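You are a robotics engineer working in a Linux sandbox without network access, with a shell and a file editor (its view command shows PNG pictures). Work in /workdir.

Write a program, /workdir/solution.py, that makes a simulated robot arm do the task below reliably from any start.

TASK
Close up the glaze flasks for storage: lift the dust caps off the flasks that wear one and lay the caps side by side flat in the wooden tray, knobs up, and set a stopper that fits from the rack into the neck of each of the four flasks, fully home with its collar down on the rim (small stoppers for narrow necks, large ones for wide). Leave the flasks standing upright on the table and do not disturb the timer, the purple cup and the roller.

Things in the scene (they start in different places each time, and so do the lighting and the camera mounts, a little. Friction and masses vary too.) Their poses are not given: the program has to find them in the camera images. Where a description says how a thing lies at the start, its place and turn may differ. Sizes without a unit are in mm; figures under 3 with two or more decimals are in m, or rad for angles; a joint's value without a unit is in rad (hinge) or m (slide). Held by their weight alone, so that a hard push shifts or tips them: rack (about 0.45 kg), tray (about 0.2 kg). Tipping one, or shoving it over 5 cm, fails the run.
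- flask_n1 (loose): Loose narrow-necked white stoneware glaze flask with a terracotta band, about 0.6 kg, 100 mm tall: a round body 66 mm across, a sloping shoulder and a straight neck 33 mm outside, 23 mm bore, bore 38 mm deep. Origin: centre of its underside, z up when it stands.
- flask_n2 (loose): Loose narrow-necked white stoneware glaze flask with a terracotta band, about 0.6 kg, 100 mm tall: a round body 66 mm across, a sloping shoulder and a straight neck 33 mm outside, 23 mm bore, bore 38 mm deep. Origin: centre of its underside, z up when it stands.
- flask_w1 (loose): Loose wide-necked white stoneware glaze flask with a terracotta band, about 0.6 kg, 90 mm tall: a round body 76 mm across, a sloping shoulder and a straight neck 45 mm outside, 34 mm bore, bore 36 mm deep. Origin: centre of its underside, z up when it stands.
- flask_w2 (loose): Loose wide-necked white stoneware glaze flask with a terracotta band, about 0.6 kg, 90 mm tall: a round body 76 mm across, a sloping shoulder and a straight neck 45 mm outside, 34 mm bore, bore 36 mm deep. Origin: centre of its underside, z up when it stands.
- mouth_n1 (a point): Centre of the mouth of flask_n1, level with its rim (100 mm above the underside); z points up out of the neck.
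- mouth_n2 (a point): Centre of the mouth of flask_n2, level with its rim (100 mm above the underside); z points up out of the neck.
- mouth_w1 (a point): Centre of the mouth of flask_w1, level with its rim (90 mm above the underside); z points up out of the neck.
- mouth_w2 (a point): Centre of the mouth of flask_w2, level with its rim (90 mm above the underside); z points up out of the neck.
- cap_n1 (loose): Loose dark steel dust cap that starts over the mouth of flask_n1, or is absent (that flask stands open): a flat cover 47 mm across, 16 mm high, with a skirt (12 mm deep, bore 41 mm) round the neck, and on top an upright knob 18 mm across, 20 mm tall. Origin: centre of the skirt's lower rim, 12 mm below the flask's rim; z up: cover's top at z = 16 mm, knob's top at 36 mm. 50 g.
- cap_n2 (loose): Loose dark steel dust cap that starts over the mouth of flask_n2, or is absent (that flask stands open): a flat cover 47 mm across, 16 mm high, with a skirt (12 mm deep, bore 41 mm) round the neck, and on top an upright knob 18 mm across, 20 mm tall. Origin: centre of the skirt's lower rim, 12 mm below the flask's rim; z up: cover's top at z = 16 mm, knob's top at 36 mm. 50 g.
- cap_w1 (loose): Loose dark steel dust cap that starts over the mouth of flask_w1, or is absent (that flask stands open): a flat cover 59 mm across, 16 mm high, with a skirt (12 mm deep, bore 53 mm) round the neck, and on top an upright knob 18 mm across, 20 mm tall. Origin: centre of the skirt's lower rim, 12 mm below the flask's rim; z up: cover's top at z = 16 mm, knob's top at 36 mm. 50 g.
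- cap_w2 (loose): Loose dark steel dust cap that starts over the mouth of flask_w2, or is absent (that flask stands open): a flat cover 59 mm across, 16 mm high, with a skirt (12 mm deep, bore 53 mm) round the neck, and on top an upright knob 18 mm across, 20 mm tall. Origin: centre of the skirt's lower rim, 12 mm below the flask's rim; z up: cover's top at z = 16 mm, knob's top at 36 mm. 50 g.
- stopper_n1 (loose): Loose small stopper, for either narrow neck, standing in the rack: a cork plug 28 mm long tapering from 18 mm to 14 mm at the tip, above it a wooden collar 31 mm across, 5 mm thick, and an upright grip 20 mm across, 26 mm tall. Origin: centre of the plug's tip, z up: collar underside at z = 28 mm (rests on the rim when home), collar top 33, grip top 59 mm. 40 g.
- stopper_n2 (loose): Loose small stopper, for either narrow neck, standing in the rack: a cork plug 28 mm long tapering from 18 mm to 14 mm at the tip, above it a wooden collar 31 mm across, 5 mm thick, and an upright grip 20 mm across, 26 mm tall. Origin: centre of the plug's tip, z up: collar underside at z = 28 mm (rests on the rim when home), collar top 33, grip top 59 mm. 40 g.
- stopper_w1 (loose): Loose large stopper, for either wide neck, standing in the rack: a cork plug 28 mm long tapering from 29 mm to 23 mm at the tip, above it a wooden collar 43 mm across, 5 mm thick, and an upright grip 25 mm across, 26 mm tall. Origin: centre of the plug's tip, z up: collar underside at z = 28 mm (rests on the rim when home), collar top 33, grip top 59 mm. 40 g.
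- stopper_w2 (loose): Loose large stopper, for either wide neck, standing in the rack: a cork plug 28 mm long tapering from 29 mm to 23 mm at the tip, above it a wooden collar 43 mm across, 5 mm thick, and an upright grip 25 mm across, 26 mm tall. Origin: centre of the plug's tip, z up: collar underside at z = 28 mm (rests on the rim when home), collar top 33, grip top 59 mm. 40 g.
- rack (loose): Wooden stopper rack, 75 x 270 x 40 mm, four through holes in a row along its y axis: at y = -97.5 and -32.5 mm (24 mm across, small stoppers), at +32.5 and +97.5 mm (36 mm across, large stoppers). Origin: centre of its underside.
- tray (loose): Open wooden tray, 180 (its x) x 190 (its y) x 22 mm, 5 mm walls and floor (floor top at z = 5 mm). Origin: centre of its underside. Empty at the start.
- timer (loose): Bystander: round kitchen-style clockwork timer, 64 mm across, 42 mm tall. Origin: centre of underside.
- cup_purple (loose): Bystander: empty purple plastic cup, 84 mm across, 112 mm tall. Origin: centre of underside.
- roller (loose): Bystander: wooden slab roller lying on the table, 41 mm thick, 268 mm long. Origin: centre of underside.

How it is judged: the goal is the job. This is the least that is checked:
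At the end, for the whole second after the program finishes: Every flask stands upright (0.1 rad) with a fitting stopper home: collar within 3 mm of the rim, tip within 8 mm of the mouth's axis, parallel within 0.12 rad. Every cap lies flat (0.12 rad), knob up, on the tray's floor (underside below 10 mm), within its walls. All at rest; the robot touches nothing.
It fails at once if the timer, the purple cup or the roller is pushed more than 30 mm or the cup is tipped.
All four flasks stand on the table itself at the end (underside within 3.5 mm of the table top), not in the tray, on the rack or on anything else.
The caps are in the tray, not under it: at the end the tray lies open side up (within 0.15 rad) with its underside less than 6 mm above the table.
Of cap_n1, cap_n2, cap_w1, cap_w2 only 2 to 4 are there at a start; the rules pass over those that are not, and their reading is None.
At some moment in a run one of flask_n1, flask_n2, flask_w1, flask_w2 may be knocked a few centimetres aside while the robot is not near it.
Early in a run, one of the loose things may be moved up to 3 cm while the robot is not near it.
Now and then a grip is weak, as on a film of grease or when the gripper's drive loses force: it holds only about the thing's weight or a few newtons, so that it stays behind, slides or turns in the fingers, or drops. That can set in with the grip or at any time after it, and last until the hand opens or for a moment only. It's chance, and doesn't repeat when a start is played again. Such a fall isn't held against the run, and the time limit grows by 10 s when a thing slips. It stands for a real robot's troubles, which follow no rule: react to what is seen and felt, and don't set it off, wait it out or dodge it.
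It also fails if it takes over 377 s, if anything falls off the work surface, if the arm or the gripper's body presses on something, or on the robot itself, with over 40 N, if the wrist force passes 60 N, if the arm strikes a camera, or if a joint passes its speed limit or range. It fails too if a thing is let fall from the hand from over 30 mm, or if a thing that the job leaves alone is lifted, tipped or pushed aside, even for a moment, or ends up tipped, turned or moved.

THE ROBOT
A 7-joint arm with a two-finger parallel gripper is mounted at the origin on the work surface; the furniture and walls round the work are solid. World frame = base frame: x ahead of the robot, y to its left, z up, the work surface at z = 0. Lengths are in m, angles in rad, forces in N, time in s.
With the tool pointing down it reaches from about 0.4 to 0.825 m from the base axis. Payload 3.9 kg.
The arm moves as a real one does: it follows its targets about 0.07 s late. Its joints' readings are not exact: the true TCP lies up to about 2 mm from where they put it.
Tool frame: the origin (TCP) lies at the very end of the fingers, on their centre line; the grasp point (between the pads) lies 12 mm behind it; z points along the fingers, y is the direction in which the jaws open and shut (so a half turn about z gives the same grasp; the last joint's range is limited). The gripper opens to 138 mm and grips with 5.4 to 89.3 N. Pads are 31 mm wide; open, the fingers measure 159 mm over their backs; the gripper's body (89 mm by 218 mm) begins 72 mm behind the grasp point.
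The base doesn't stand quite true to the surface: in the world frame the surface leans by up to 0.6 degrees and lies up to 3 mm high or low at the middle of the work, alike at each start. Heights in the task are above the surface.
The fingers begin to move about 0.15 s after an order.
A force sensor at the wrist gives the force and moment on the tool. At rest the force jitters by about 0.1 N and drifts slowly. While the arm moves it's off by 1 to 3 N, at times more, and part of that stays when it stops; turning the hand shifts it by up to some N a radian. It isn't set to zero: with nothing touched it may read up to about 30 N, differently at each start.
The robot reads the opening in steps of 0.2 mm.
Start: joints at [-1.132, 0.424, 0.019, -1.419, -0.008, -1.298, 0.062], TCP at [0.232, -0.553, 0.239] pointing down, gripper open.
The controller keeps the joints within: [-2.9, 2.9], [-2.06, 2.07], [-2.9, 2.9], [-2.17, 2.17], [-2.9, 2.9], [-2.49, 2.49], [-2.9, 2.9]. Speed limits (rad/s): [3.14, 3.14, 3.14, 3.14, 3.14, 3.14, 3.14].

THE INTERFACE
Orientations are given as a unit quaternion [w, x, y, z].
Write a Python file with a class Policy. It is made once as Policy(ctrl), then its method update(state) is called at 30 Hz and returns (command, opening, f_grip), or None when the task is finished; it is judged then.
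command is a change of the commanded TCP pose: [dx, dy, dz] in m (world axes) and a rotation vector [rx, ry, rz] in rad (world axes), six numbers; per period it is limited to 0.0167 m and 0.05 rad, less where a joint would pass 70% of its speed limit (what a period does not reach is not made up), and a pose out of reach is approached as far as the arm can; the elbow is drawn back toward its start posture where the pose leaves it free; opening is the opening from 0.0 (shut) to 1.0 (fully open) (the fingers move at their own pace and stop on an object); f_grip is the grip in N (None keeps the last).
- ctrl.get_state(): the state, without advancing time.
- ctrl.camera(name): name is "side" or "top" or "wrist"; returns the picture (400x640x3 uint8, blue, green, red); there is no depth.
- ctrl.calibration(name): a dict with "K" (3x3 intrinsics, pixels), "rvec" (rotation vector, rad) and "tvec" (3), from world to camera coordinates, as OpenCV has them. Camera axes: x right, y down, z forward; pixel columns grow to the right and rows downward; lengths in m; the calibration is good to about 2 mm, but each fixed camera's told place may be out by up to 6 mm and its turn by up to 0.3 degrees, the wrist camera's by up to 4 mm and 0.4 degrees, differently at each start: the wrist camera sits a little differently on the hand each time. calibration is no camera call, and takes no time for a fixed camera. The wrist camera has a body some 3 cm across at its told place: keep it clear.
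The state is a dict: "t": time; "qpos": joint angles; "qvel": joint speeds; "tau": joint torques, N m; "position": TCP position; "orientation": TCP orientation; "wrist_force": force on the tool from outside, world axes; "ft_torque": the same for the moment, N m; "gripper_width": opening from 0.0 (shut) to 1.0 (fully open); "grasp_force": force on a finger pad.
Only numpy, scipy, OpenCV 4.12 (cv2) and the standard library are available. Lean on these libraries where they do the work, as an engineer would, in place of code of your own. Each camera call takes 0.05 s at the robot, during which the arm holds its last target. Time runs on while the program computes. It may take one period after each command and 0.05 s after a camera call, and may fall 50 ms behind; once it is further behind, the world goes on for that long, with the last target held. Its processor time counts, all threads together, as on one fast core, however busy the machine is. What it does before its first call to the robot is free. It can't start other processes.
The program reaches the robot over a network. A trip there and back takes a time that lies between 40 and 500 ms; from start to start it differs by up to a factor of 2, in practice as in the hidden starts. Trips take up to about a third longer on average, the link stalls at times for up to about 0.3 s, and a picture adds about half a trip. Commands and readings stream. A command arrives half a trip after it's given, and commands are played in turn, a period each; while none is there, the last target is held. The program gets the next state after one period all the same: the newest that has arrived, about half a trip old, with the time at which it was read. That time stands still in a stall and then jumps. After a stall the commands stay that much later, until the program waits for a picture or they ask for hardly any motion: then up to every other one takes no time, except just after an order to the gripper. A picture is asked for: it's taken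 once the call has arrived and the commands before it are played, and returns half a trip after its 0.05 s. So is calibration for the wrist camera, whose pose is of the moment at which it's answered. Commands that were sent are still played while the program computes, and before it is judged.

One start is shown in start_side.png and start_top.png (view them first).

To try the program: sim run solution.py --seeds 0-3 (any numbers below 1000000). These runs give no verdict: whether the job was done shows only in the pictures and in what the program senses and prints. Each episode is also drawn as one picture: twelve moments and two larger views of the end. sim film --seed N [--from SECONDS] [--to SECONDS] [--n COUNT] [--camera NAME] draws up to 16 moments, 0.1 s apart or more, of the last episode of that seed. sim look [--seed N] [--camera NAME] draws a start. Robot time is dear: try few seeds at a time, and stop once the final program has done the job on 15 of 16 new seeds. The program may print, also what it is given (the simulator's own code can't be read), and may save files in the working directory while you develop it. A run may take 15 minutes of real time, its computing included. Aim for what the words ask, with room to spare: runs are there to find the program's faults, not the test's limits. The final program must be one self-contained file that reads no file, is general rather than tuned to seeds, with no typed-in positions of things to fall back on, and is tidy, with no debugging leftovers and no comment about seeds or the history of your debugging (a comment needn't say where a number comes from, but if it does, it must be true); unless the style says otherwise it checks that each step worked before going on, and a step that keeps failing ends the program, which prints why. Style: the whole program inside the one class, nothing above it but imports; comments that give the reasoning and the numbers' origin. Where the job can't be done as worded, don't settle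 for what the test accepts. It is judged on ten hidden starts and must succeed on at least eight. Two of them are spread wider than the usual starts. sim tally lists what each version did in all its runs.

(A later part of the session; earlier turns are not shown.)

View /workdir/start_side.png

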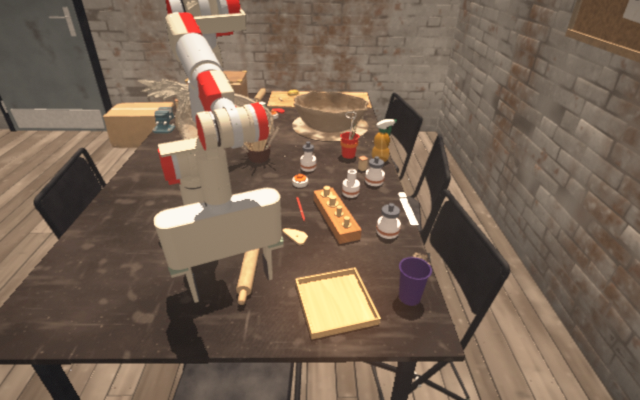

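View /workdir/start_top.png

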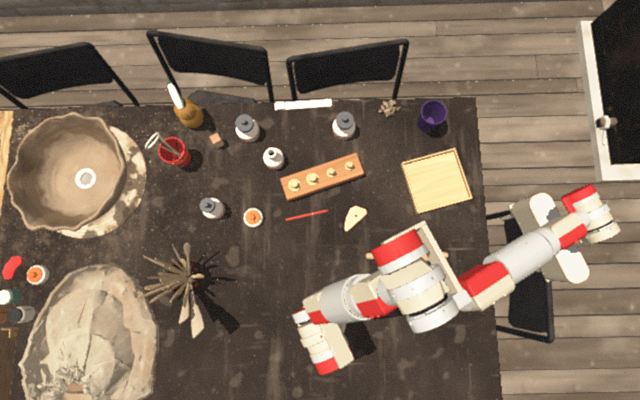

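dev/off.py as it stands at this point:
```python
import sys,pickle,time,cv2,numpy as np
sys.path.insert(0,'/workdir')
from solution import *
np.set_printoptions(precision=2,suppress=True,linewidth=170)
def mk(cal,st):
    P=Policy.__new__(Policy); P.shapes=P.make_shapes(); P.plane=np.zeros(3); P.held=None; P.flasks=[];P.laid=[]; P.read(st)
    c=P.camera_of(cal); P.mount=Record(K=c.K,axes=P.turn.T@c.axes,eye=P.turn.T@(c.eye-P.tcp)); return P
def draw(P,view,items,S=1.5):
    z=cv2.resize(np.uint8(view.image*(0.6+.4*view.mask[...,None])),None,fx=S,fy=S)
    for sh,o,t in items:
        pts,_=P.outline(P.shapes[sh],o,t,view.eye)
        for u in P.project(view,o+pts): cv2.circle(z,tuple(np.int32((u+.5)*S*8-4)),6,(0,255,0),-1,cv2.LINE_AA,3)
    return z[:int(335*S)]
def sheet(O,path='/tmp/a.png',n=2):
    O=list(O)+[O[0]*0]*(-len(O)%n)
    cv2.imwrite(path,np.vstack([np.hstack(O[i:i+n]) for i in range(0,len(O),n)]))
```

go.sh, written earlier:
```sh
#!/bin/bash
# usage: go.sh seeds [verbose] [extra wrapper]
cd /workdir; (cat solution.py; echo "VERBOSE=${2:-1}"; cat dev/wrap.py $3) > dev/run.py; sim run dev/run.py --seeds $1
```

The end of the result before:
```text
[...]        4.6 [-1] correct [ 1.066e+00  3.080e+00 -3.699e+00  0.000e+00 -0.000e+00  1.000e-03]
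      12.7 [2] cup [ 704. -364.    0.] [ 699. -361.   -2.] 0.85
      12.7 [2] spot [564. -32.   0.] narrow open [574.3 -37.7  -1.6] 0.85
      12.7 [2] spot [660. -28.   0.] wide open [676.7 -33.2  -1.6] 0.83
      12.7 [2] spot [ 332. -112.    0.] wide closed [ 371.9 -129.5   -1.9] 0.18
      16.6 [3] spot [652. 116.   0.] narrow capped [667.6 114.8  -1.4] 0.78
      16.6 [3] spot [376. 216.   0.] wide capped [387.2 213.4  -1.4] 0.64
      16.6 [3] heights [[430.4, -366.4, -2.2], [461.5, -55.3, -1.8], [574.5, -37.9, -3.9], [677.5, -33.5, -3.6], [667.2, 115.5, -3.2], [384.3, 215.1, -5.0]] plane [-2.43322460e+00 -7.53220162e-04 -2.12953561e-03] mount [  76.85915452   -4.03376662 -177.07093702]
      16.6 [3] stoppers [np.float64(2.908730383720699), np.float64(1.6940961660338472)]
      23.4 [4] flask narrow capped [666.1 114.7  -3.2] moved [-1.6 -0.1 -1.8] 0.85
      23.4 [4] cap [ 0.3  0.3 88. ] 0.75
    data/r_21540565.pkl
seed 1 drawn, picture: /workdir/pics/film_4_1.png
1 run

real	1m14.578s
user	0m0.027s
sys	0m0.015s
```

```bash
cd /workdir; sed -i '/shifts = self.box_points(\[(-6, 0, -3)/d' solution.py; time dev/go.sh 1
```

```text
seed 1: ran (129.06 s, 2.53 s of it while the program computed)
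  peaks (forces smoothed over 0.04 s; joint_speed as a share of its limit): {'wrist_N': 20.57, 'joint_speed': 0.4}
  printed:
       4.6 [-1] correct [ 1.071e+00  3.078e+00 -3.717e+00  0.000e+00 -0.000e+00  1.000e-03]
      12.6 [2] cup [ 704. -364.    0.] [ 699. -361.   -2.] 0.85
      12.6 [2] spot [564. -32.   0.] narrow open [574.2 -37.7  -1.6] 0.85
      12.6 [2] spot [660. -28.   0.] wide open [676.7 -33.3  -1.6] 0.83
      12.6 [2] spot [ 332. -112.    0.] wide closed [ 372.  -129.5   -1.9] 0.18
      16.3 [3] spot [652. 116.   0.] narrow capped [667.6 114.8  -1.3] 0.77
      16.3 [3] spot [376. 216.   0.] wide capped [387.3 213.3  -1.4] 0.64
      16.3 [3] heights [[430.3, -366.4, -2.3], [461.5, -55.3, -1.8], [574.6, -38.0, -3.9], [677.6, -33.5, -3.8], [667.2, 115.4, -3.0], [384.2, 215.1, -5.0]] plane [-2.38305081e+00 -8.76489638e-04 -1.90035231e-03] mount [  76.86066201   -4.0209968  -177.06134508]
      16.3 [3] stoppers [np.float64(2.8992289314085022), np.float64(1.6839926733555441)]
      22.7 [4] flask narrow capped [666.1 114.6  -3.2] moved [-1.5 -0.1 -1.9] 0.85
      22.7 [4] cap [ 0.2  0.3 88. ] 0.75
      28.9 [5] held [-0.4 -0.1 22.3] 0.48 free [-0.5 -0.1 21.8] [ 0.012  0.    -1.   ] 0.50 w 17.4 f 20.0
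      33.5 [6] tray [ 428.2 -366.    -2.1] 0.93
      33.5 [6] cup [ 699. -361.   -2.] [ 699. -411.   -2.] 0.00
      36.9 [7] held [-0.2 -0.2 21.6] 0.58 free [-0.3 -0.2 21.7] [ 0.001  0.    -1.   ] 0.58 w 17.4 f 20.0
      39.2 [7] contact z 24.3 cmd 21.4 goal 21.4 f 7.6
      39.3 [7] put: z -0.1 xy [ 0. -0.]
      42.5 [8] laid [-0.3 -0.6  0. ] 0.68
      46.4 [9] flask wide capped [383.5 216.5  -3.1] moved [-3.8  3.1 -1.8] 0.80
      46.4 [9] cap [-0.1  0.1 78. ] 0.74
      53.4 [10] held [ 0.7 -0.2 21.8] 0.66 free [ 0.8 -0.2 21.7] [-0.001  0.    -1.   ] 0.66 w 17.4 f 20.0
      58.4 [11] tray [ 428.1 -365.9   -2.1] 0.93
      58.4 [11] cup [ 699. -361.   -2.] [ 699. -411.   -2.] 0.00
      61.7 [12] held [ 1.2 -0.3 20.3] 0.81 free [ 1.3 -0.3 20.3] [-0.003  0.    -1.   ] 0.81 w 17.4 f 20.0
    data/r_21553910.pkl
      63.7 [12] contact z 23.8 cmd 20.2 goal 20.2 f 4.9
      63.9 [12] put: z 0.4 xy [-0.   0.1]
      66.9 [13] laid [-0.6 -0.6 -0. ] 0.73
      70.4 [14] stopper [-2.5 -0.5 -0. ] 0.76
      76.8 [15] held [-2.7 -0.  45.9] 0.57 free [-3.1  0.  45.2] [ 0.013  0.    -1.   ] 0.56 w 19.6 f 14.0
      78.9 [16] flask narrow open [572.7 -37.7  -2.8] moved [-1.6  0.  -1.2] 0.85
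      78.9 [16] held [-2.4  0.  45.3] 0.62 free [-2.7  0.  44.6] [ 0.011  0.    -1.   ] 0.61 w 19.6 f 14.0
      81.4 [17] held [-2.3  0.  45.3] 0.60 free [-2.6  0.  45.2] [ 0.006  0.    -1.   ] 0.59 w 19.6 f 14.0
      85.6 [17] put: z -2.5 xy [-0.6 -0.3]
      88.7 [18] flask narrow open [572.7 -38.6  -2.8] moved [ 0.  -0.8 -0. ] 0.77
      91.9 [19] stopper [-2.8  0.   0. ] 0.82
      97.9 [20] held [-2.2 -0.  43.2] 0.66 free [-2.8 -0.1 43.1] [ 0.013  0.    -1.   ] 0.63 w 24.5 f 20.0
     100.4 [21] flask wide capped [676.2 -40.2  -2.9] moved [-0.5 -6.9 -1.3] 0.09
     100.4 [21] flask wide open [637.   22.6  -3. ] moved [-39.7  55.9  -1.4] 0.87
     102.5 [22] flask wide open [637.1  24.1  -3. ] moved [ 0.2  1.5 -0. ] 0.83
     102.5 [22] held [-2.5 -0.  44.1] 0.59 free [-2.9 -0.1 43.5] [ 0.013  0.    -1.   ] 0.58 w 24.5 f 20.0
     105.0 [23] held [-2.7 -0.  44.3] 0.61 free [-2.9 -0.  43.4] [ 0.013  0.    -1.   ] 0.60 w 24.5 f 20.0
     109.1 [23] put: z -2.6 xy [-0.1 -0.1]
     112.3 [24] flask wide closed [637.7  23.   -3. ] moved [ 0.5 -1.1 -0. ] 0.74
     115.5 [25] stopper [-3.8  0.4 -0. ] 0.78
     121.8 [26] held [-3.3  0.  45.5] 0.63 free [-3.8  0.  45.1] [ 0.014  0.    -1.   ] 0.60 w 19.6 f 20.0
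     125.1 [27] flask narrow open [665.5 114.4  -3.2] moved [-0.6 -0.2 -0. ] 0.86
     125.1 [27] held [-2.4  0.  44. ] 0.55 free [-2.  -0.  44.5] [-0.012  0.    -1.   ] 0.55 w 19.6 f 20.0
     127.6 [28] held [ 3.2 -0.1 53.2] 0.42 free [ 2.3 -0.2 52.7] [ 0.02  0.   -1.  ] 0.40 w 19.6 f 20.0
     127.6 [28] giving up: stopper lost
seed 1 drawn, picture: /workdir/pics/film_5_1.png
1 run

real	4m19.841s
user	0m0.032s
sys	0m0.012s
```

```bash
cd /workdir; cat >> dev/off.py <<'E'
def load(path):
    pics,log,keep,txt=pickle.load(open(path,'rb'))
    P=Policy.__new__(Policy); P.shapes=P.make_shapes(); P.held=None; P.time=0; vars(P).update(keep)
    V=[P.make_view(p['im'],p['tcp'],p['turn'],p['width']) for p in pics]
    return P,V,pics,log,txt
def latest(): 
    import glob,os; return max(glob.glob('/workdir/data/r_*'),key=os.path.getmtime)
E
cat > /tmp/t.py <<'E'
sys=__import__('sys');sys.path.insert(0,'/workdir/dev')
from off import *
P,V,pics,log,txt=load(latest())
O=[]
for i in (5,7,10,15,16,17,18,20,23,24,27,28):
    O.append(cv2.resize(pics[i]['im'][90:335,220:430],None,fx=2.2,fy=2.2,interpolation=cv2.INTER_CUBIC))
sheet(O,n=4)
for a,b in ((38.5,40),(84.5,86.2),(73.5,75),(108,109.5)):
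  print(log[(log[:,0]>a)&(log[:,0]<b)][::2,[0,3,12,4,5,6,7,8,9]])
print(log[(log[:,0]>76)&(log[:,0]<86)][::15,8])
E
python3 /tmp/t.py
```

View /tmp/a.png

View /workdir/pics/film_5_1.png

```text
[[38.58 27.81 24.56  2.06 -6.93 -4.63 17.44 20.    0.  ]
 [38.62 27.52 24.03  2.   -7.   -4.65 17.44 20.    0.  ]
 [38.68 27.07 23.5   2.02 -6.88 -4.22 17.44 20.    0.  ]
 [38.75 26.3  22.97  1.93 -7.05 -4.42 17.44 20.    0.  ]
 [38.85 25.31 22.44  2.09 -7.31 -4.61 17.44 20.    0.  ]
 [38.92 24.82 21.91  1.76 -7.1  -4.63 17.44 20.    0.  ]
 [38.92 24.82 21.39  1.76 -7.1  -4.63 17.44 20.    0.  ]
 [38.92 24.82 21.39  1.76 -7.1  -4.63 17.44 20.    0.  ]
 [38.92 24.82 21.39  1.76 -7.1  -4.63 17.44 20.    0.  ]
 [39.17 24.3  21.55  1.99 -6.56  2.96 17.44 20.01  0.  ]
 [39.23 24.29 23.37  2.09 -6.52  3.12 17.44 20.01  0.  ]
 [39.31 24.29 24.3   2.03 -6.5   2.92 17.44 20.01  0.  ]
 [39.38 24.3  24.3   2.15 -6.45  3.01 17.44 20.01 44.  ]
 [39.39 24.28 24.3   1.93 -6.32  3.74 17.44 20.02 44.  ]
 [39.46 24.24 24.3   1.94 -6.44  6.55 17.44 20.02 44.  ]
 [39.58 24.19 24.3   1.22 -6.09 10.15 17.44 20.02 44.  ]
 [39.65 24.19 24.3   1.42 -6.21  9.78 17.44 20.02 44.  ]
 [39.72 24.2  24.3   1.57 -6.42  9.28 17.44 20.02 44.  ]
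 [39.78 24.22 24.3   1.99 -6.85  8.6  17.44 20.02 44.  ]
 [39.85 24.22 24.3   2.06 -6.84  8.51 17.44 20.02 44.  ]
 [39.85 24.22 24.3   2.06 -6.84  8.51 17.44 20.02 44.  ]
 [39.98 22.94 24.3   1.56 -7.31 -5.61 34.18  0.   44.  ]]
[[ 84.51 118.58 117.5    2.02  -7.17  -4.83  19.56  14.05   0.  ]
 [ 84.58 117.32 116.98   2.04  -7.69  -5.    19.56  14.05   0.  ]
 [ 84.65 117.44 116.46   2.06  -7.47  -4.08  19.56  14.05   0.  ]
 [ 84.72 117.32 115.94   1.8   -7.47  -4.48  19.56  14.05   0.  ]
 [ 84.74 117.33 115.42   1.86  -7.41  -4.42  19.56  14.05   0.  ]
 [ 84.81 117.4  114.89   1.84  -7.42  -4.29  19.56  14.05   0.  ]
 [ 84.9  117.36 114.37   1.84  -7.73  -4.31  19.56  14.05   0.  ]
 [ 84.98 117.29 113.85   1.94  -7.69  -4.3   19.56  14.05   0.  ]
 [ 85.03 116.87 113.33   2.07  -7.45  -3.95  19.56  14.05   0.  ]
 [ 85.1  116.04 112.81   1.63  -7.72  -4.62  19.56  14.05   0.  ]
 [ 85.18 115.28 112.28   1.63  -7.31  -4.62  19.56  14.05   0.  ]
 [ 85.24 114.78 111.76   1.74  -7.39  -4.29  19.56  14.05   0.  ]
 [ 85.31 114.25 111.5    1.77  -7.51  -4.18  19.56  14.05   0.  ]
 [ 85.38 113.72 111.5    1.86  -7.68  -4.07  19.56  14.05   0.  ]
 [ 85.43 113.26 111.5    1.68  -7.5   -4.41  19.56  14.05   0.  ]
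 [ 85.51 112.71 111.5    1.91  -7.55  -4.36  19.56  14.05   0.  ]
 [ 85.58 112.23 111.5    1.89  -7.5   -4.13  19.56  14.05   0.  ]
 [ 85.64 111.69 111.5    1.83  -7.28  -4.45  19.56  14.05  44.  ]
 [ 85.72 111.43 111.5    1.77  -7.55  -4.47  19.56  14.05  44.  ]
 [ 85.77 111.47 111.5    1.61  -7.45  -4.29  19.56  14.05  44.  ]
 [ 85.83 111.46 111.5    1.57  -7.58  -4.36  19.56  14.05  44.  ]
 [ 85.9  111.48 111.5    1.61  -7.42  -4.26  19.56  14.05  44.  ]
 [ 85.98 111.47 111.5    1.51  -7.63  -4.31  19.56  14.05  44.  ]
 [ 86.05 111.47 111.5    1.75  -7.59  -4.22  20.74   0.    44.  ]
 [ 86.12 111.52 111.5    2.04  -7.41  -3.97  32.53   0.    44.  ]
 [ 86.16 111.49 111.5    2.03  -7.39  -4.12  39.36   0.    44.  ]]
[[ 73.52  45.7   45.88   2.25  -7.51  -4.4   44.08   0.     0.  ]
 [ 73.58  45.79  45.88   2.02  -7.49  -3.98  44.08   0.     0.  ]
 [ 73.65  45.77  45.88   1.9   -7.37  -4.05  44.08   0.     0.  ]
 [ 73.69  45.83  45.88   2.15  -7.48  -4.03  44.08   0.     0.  ]
 [ 73.69  45.83  45.88   2.15  -7.48  -4.03  44.08   0.     0.  ]
 [ 73.84  45.86  45.88   2.2   -7.5   -4.2   44.08   0.     0.  ]
 [ 73.9   45.85  45.88   2.02  -7.54  -4.15  44.08   0.     0.  ]
 [ 73.97  45.86  45.88   2.06  -7.39  -3.86  42.9    0.     0.  ]
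 [ 74.03  45.59  45.88   2.07  -7.53  -4.23  31.11   0.     0.  ]
 [ 74.08  45.51  45.88   1.74  -7.46  -4.05  20.98   0.     0.  ]
 [ 74.13  45.53  45.88   2.07  -7.37  -3.44  19.56  20.     0.  ]
 [ 74.25  45.52  45.92   2.14  -7.42  -2.97  19.56  20.     0.  ]
 [ 74.32  45.51  46.82   2.36  -7.37  -2.92  19.56  15.29   0.  ]
 [ 74.38  45.51  49.83   2.44  -7.44  -2.8   19.56  14.15   0.  ]
 [ 74.44  45.5   55.63   2.6   -7.47  -2.96  19.56  14.05   0.  ]
 [ 74.47  45.48  64.46   2.5   -7.41  -3.05  19.56  14.05   0.  ]
 [ 74.54  45.46  76.13   2.53  -7.47  -3.07  19.56  14.05   0.  ]
 [ 74.62  45.42  90.13   2.61  -7.47  -3.12  19.56  14.05   0.  ]
 [ 74.7   45.42 105.73   2.5   -7.62  -3.25  19.56  14.05   0.  ]
 [ 74.77  45.43 122.03   2.5   -7.37  -4.12  19.56  14.05   0.  ]
 [ 74.83  46.28 138.1    1.64  -7.32  -6.6   19.56  14.05   0.  ]
 [ 74.9   51.76 153.     1.95  -7.08  -5.25  19.56  14.05   0.  ]
 [ 74.97  62.65 165.92   2.23  -5.97  -5.26  19.56  14.05   0.  ]]
[[108.01 106.21 105.74   1.95  -7.22  -4.8   24.51  20.     0.  ]
 [108.08 106.04 105.22   1.89  -7.12  -4.37  24.51  20.     0.  ]
 [108.19 106.02 104.7    1.7   -7.23  -4.7   24.51  20.     0.  ]
 [108.19 106.02 104.18   1.7   -7.23  -4.7   24.51  20.     0.  ]
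 [108.26 106.18 103.65   2.04  -7.11  -4.21  24.51  20.     0.  ]
 [108.39 106.12 103.13   1.86  -6.91  -4.38  24.51  20.     0.  ]
 [108.46 105.88 102.61   1.75  -7.05  -4.17  24.51  20.     0.  ]
 [108.48 105.59 102.09   1.52  -7.04  -4.01  24.51  20.     0.  ]
 [108.55 104.68 101.57   1.47  -6.98  -4.55  24.51  20.     0.  ]
 [108.66 103.65 101.05   1.94  -6.94  -4.34  24.51  20.     0.  ]
 [108.72 103.14 100.52   1.82  -7.05  -4.24  24.51  20.     0.  ]
 [108.77 102.82 100.26   2.07  -7.16  -4.4   24.51  20.     0.  ]
 [108.78 102.71 100.26   1.92  -7.23  -4.37  24.51  20.     0.  ]
 [108.85 102.29 100.26   2.11  -7.25  -4.37  24.51  20.     0.  ]
 [108.99 101.19 100.26   1.58  -7.19  -4.24  24.51  20.     0.  ]
 [109.06 100.67 100.26   1.71  -7.16  -3.82  24.51  20.    44.  ]
 [109.12 100.27 100.26   1.75  -6.93  -4.42  24.51  20.    44.  ]
 [109.19 100.2  100.26   1.74  -7.19  -4.35  24.51  20.    44.  ]
 [109.25 100.22 100.26   1.82  -7.17  -4.38  24.51  20.    44.  ]
 [109.28 100.17 100.26   1.77  -7.19  -4.45  24.51  20.    44.  ]
 [109.34 100.22 100.26   1.75  -7.22  -4.28  24.51  20.    44.  ]
 [109.44 100.19 100.26   1.74  -7.2   -4.4   24.51  20.    44.  ]]
[14.05 14.05 14.05 14.05 14.05 14.05 14.05 14.05 14.05 14.05 14.05 14.05 14.05 14.05 14.05 14.05 14.05]
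```

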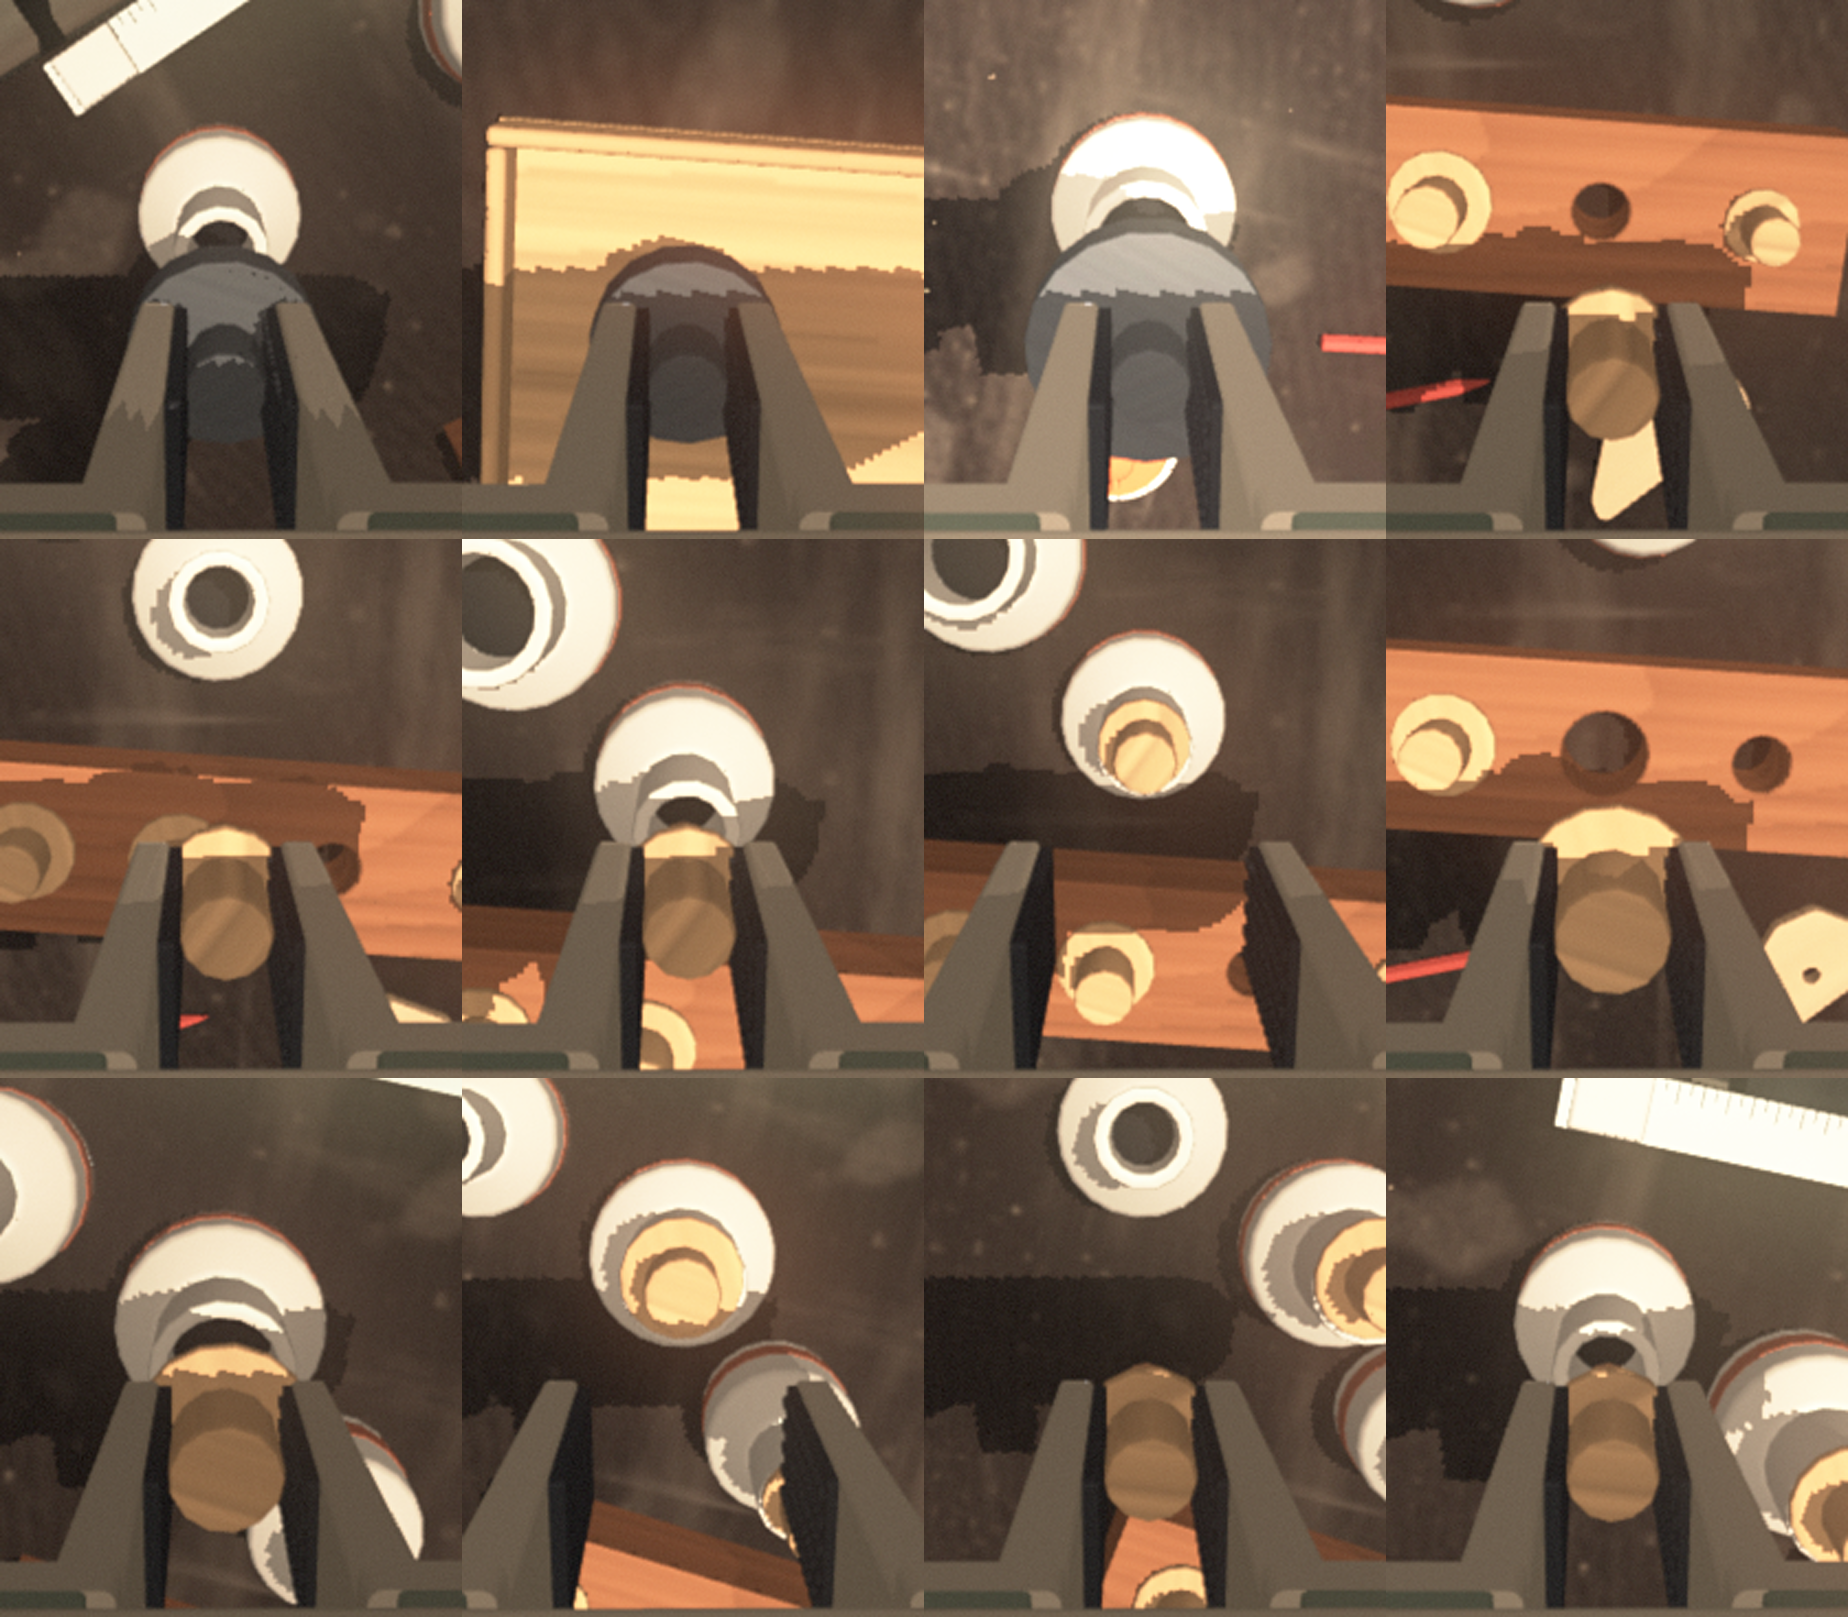

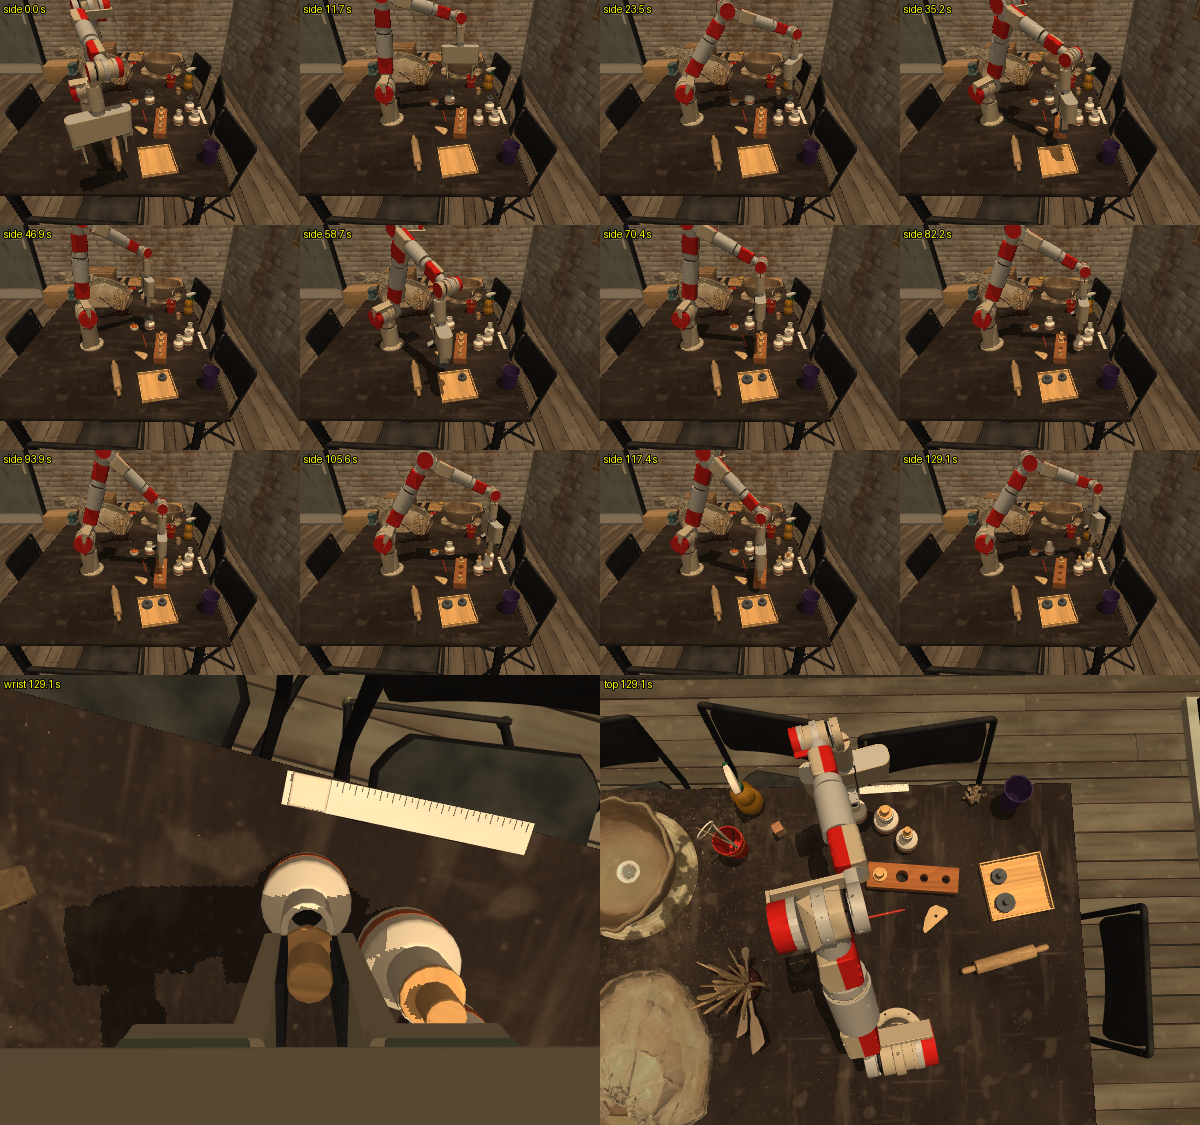

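```bash
cd /workdir; cp $(ls -t data/r_* | head -1) data/k1.pkl; cat > /tmp/t.py <<'E'
sys=__import__('sys');sys.path.insert(0,'/workdir/dev')
from off import *
P,V,pics,log,txt=load('data/k1.pkl')
O=[];S=5
def crop(v,items,x,y):
    z=cv2.resize(np.uint8(255*(v.image/255)**.7),None,fx=S,fy=S,interpolation=cv2.INTER_CUBIC)
    for sh,o,t,c in items:
        pts,_=P.outline(P.shapes[sh],o,t,v.eye)
        for u in P.project(v,o+pts): cv2.circle(z,tuple(np.int32((u+.5)*S)),1,c,-1)
    return z[y*S:(y+110)*S,x*S:(x+90)*S]
D=np.diag([1.,-1,-1])
for i,sz in ((15,'narrow'),(16,'narrow'),(20,'wide'),(23,'wide')):
    O.append(crop(P.in_tool_frame(V[i]),[(('stopper',sz),np.array([0,0,40.]),D,(0,255,0))],278,195))
for i,f in ((18,0),(24,1)):
    f=P.flasks[f]
    for k in ('open','closed'):
        p=P.locate(V[i],P.shapes[k,f.size],P.around(f.origin,5));print(k,p.score,p.origin)
        O.append(crop(V[i],[((k,f.size),p.origin,p.turn,(0,255,0))],278,115))
for i,sz in ((14,'narrow'),(19,'wide'),(25,'narrow')):
    o=V[i].tcp+10*V[i].turn[:,0]
    p=P.locate(V[i],P.shapes['head',sz],P.around(o,10,8.5));O.append(crop(V[i],[(('head',sz),p.origin,p.turn,(0,255,0))],278,115))
O.append(crop(P.in_tool_frame(V[7]),[(('cap','narrow'),np.array([0,0,21.]),D,(0,255,0))],278,195))
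sheet(O,n=4)
E
python3 /tmp/t.py
```

View /tmp/a.png

```text
open 0.7722026332903007 [572.64 -38.57  -2.81]
closed 0.7484562244056582 [572.92 -38.56  -2.81]
open 0.7300101143102797 [637.54  23.02  -2.99]
closed 0.7420145521349913 [637.66  23.05  -2.99]
```

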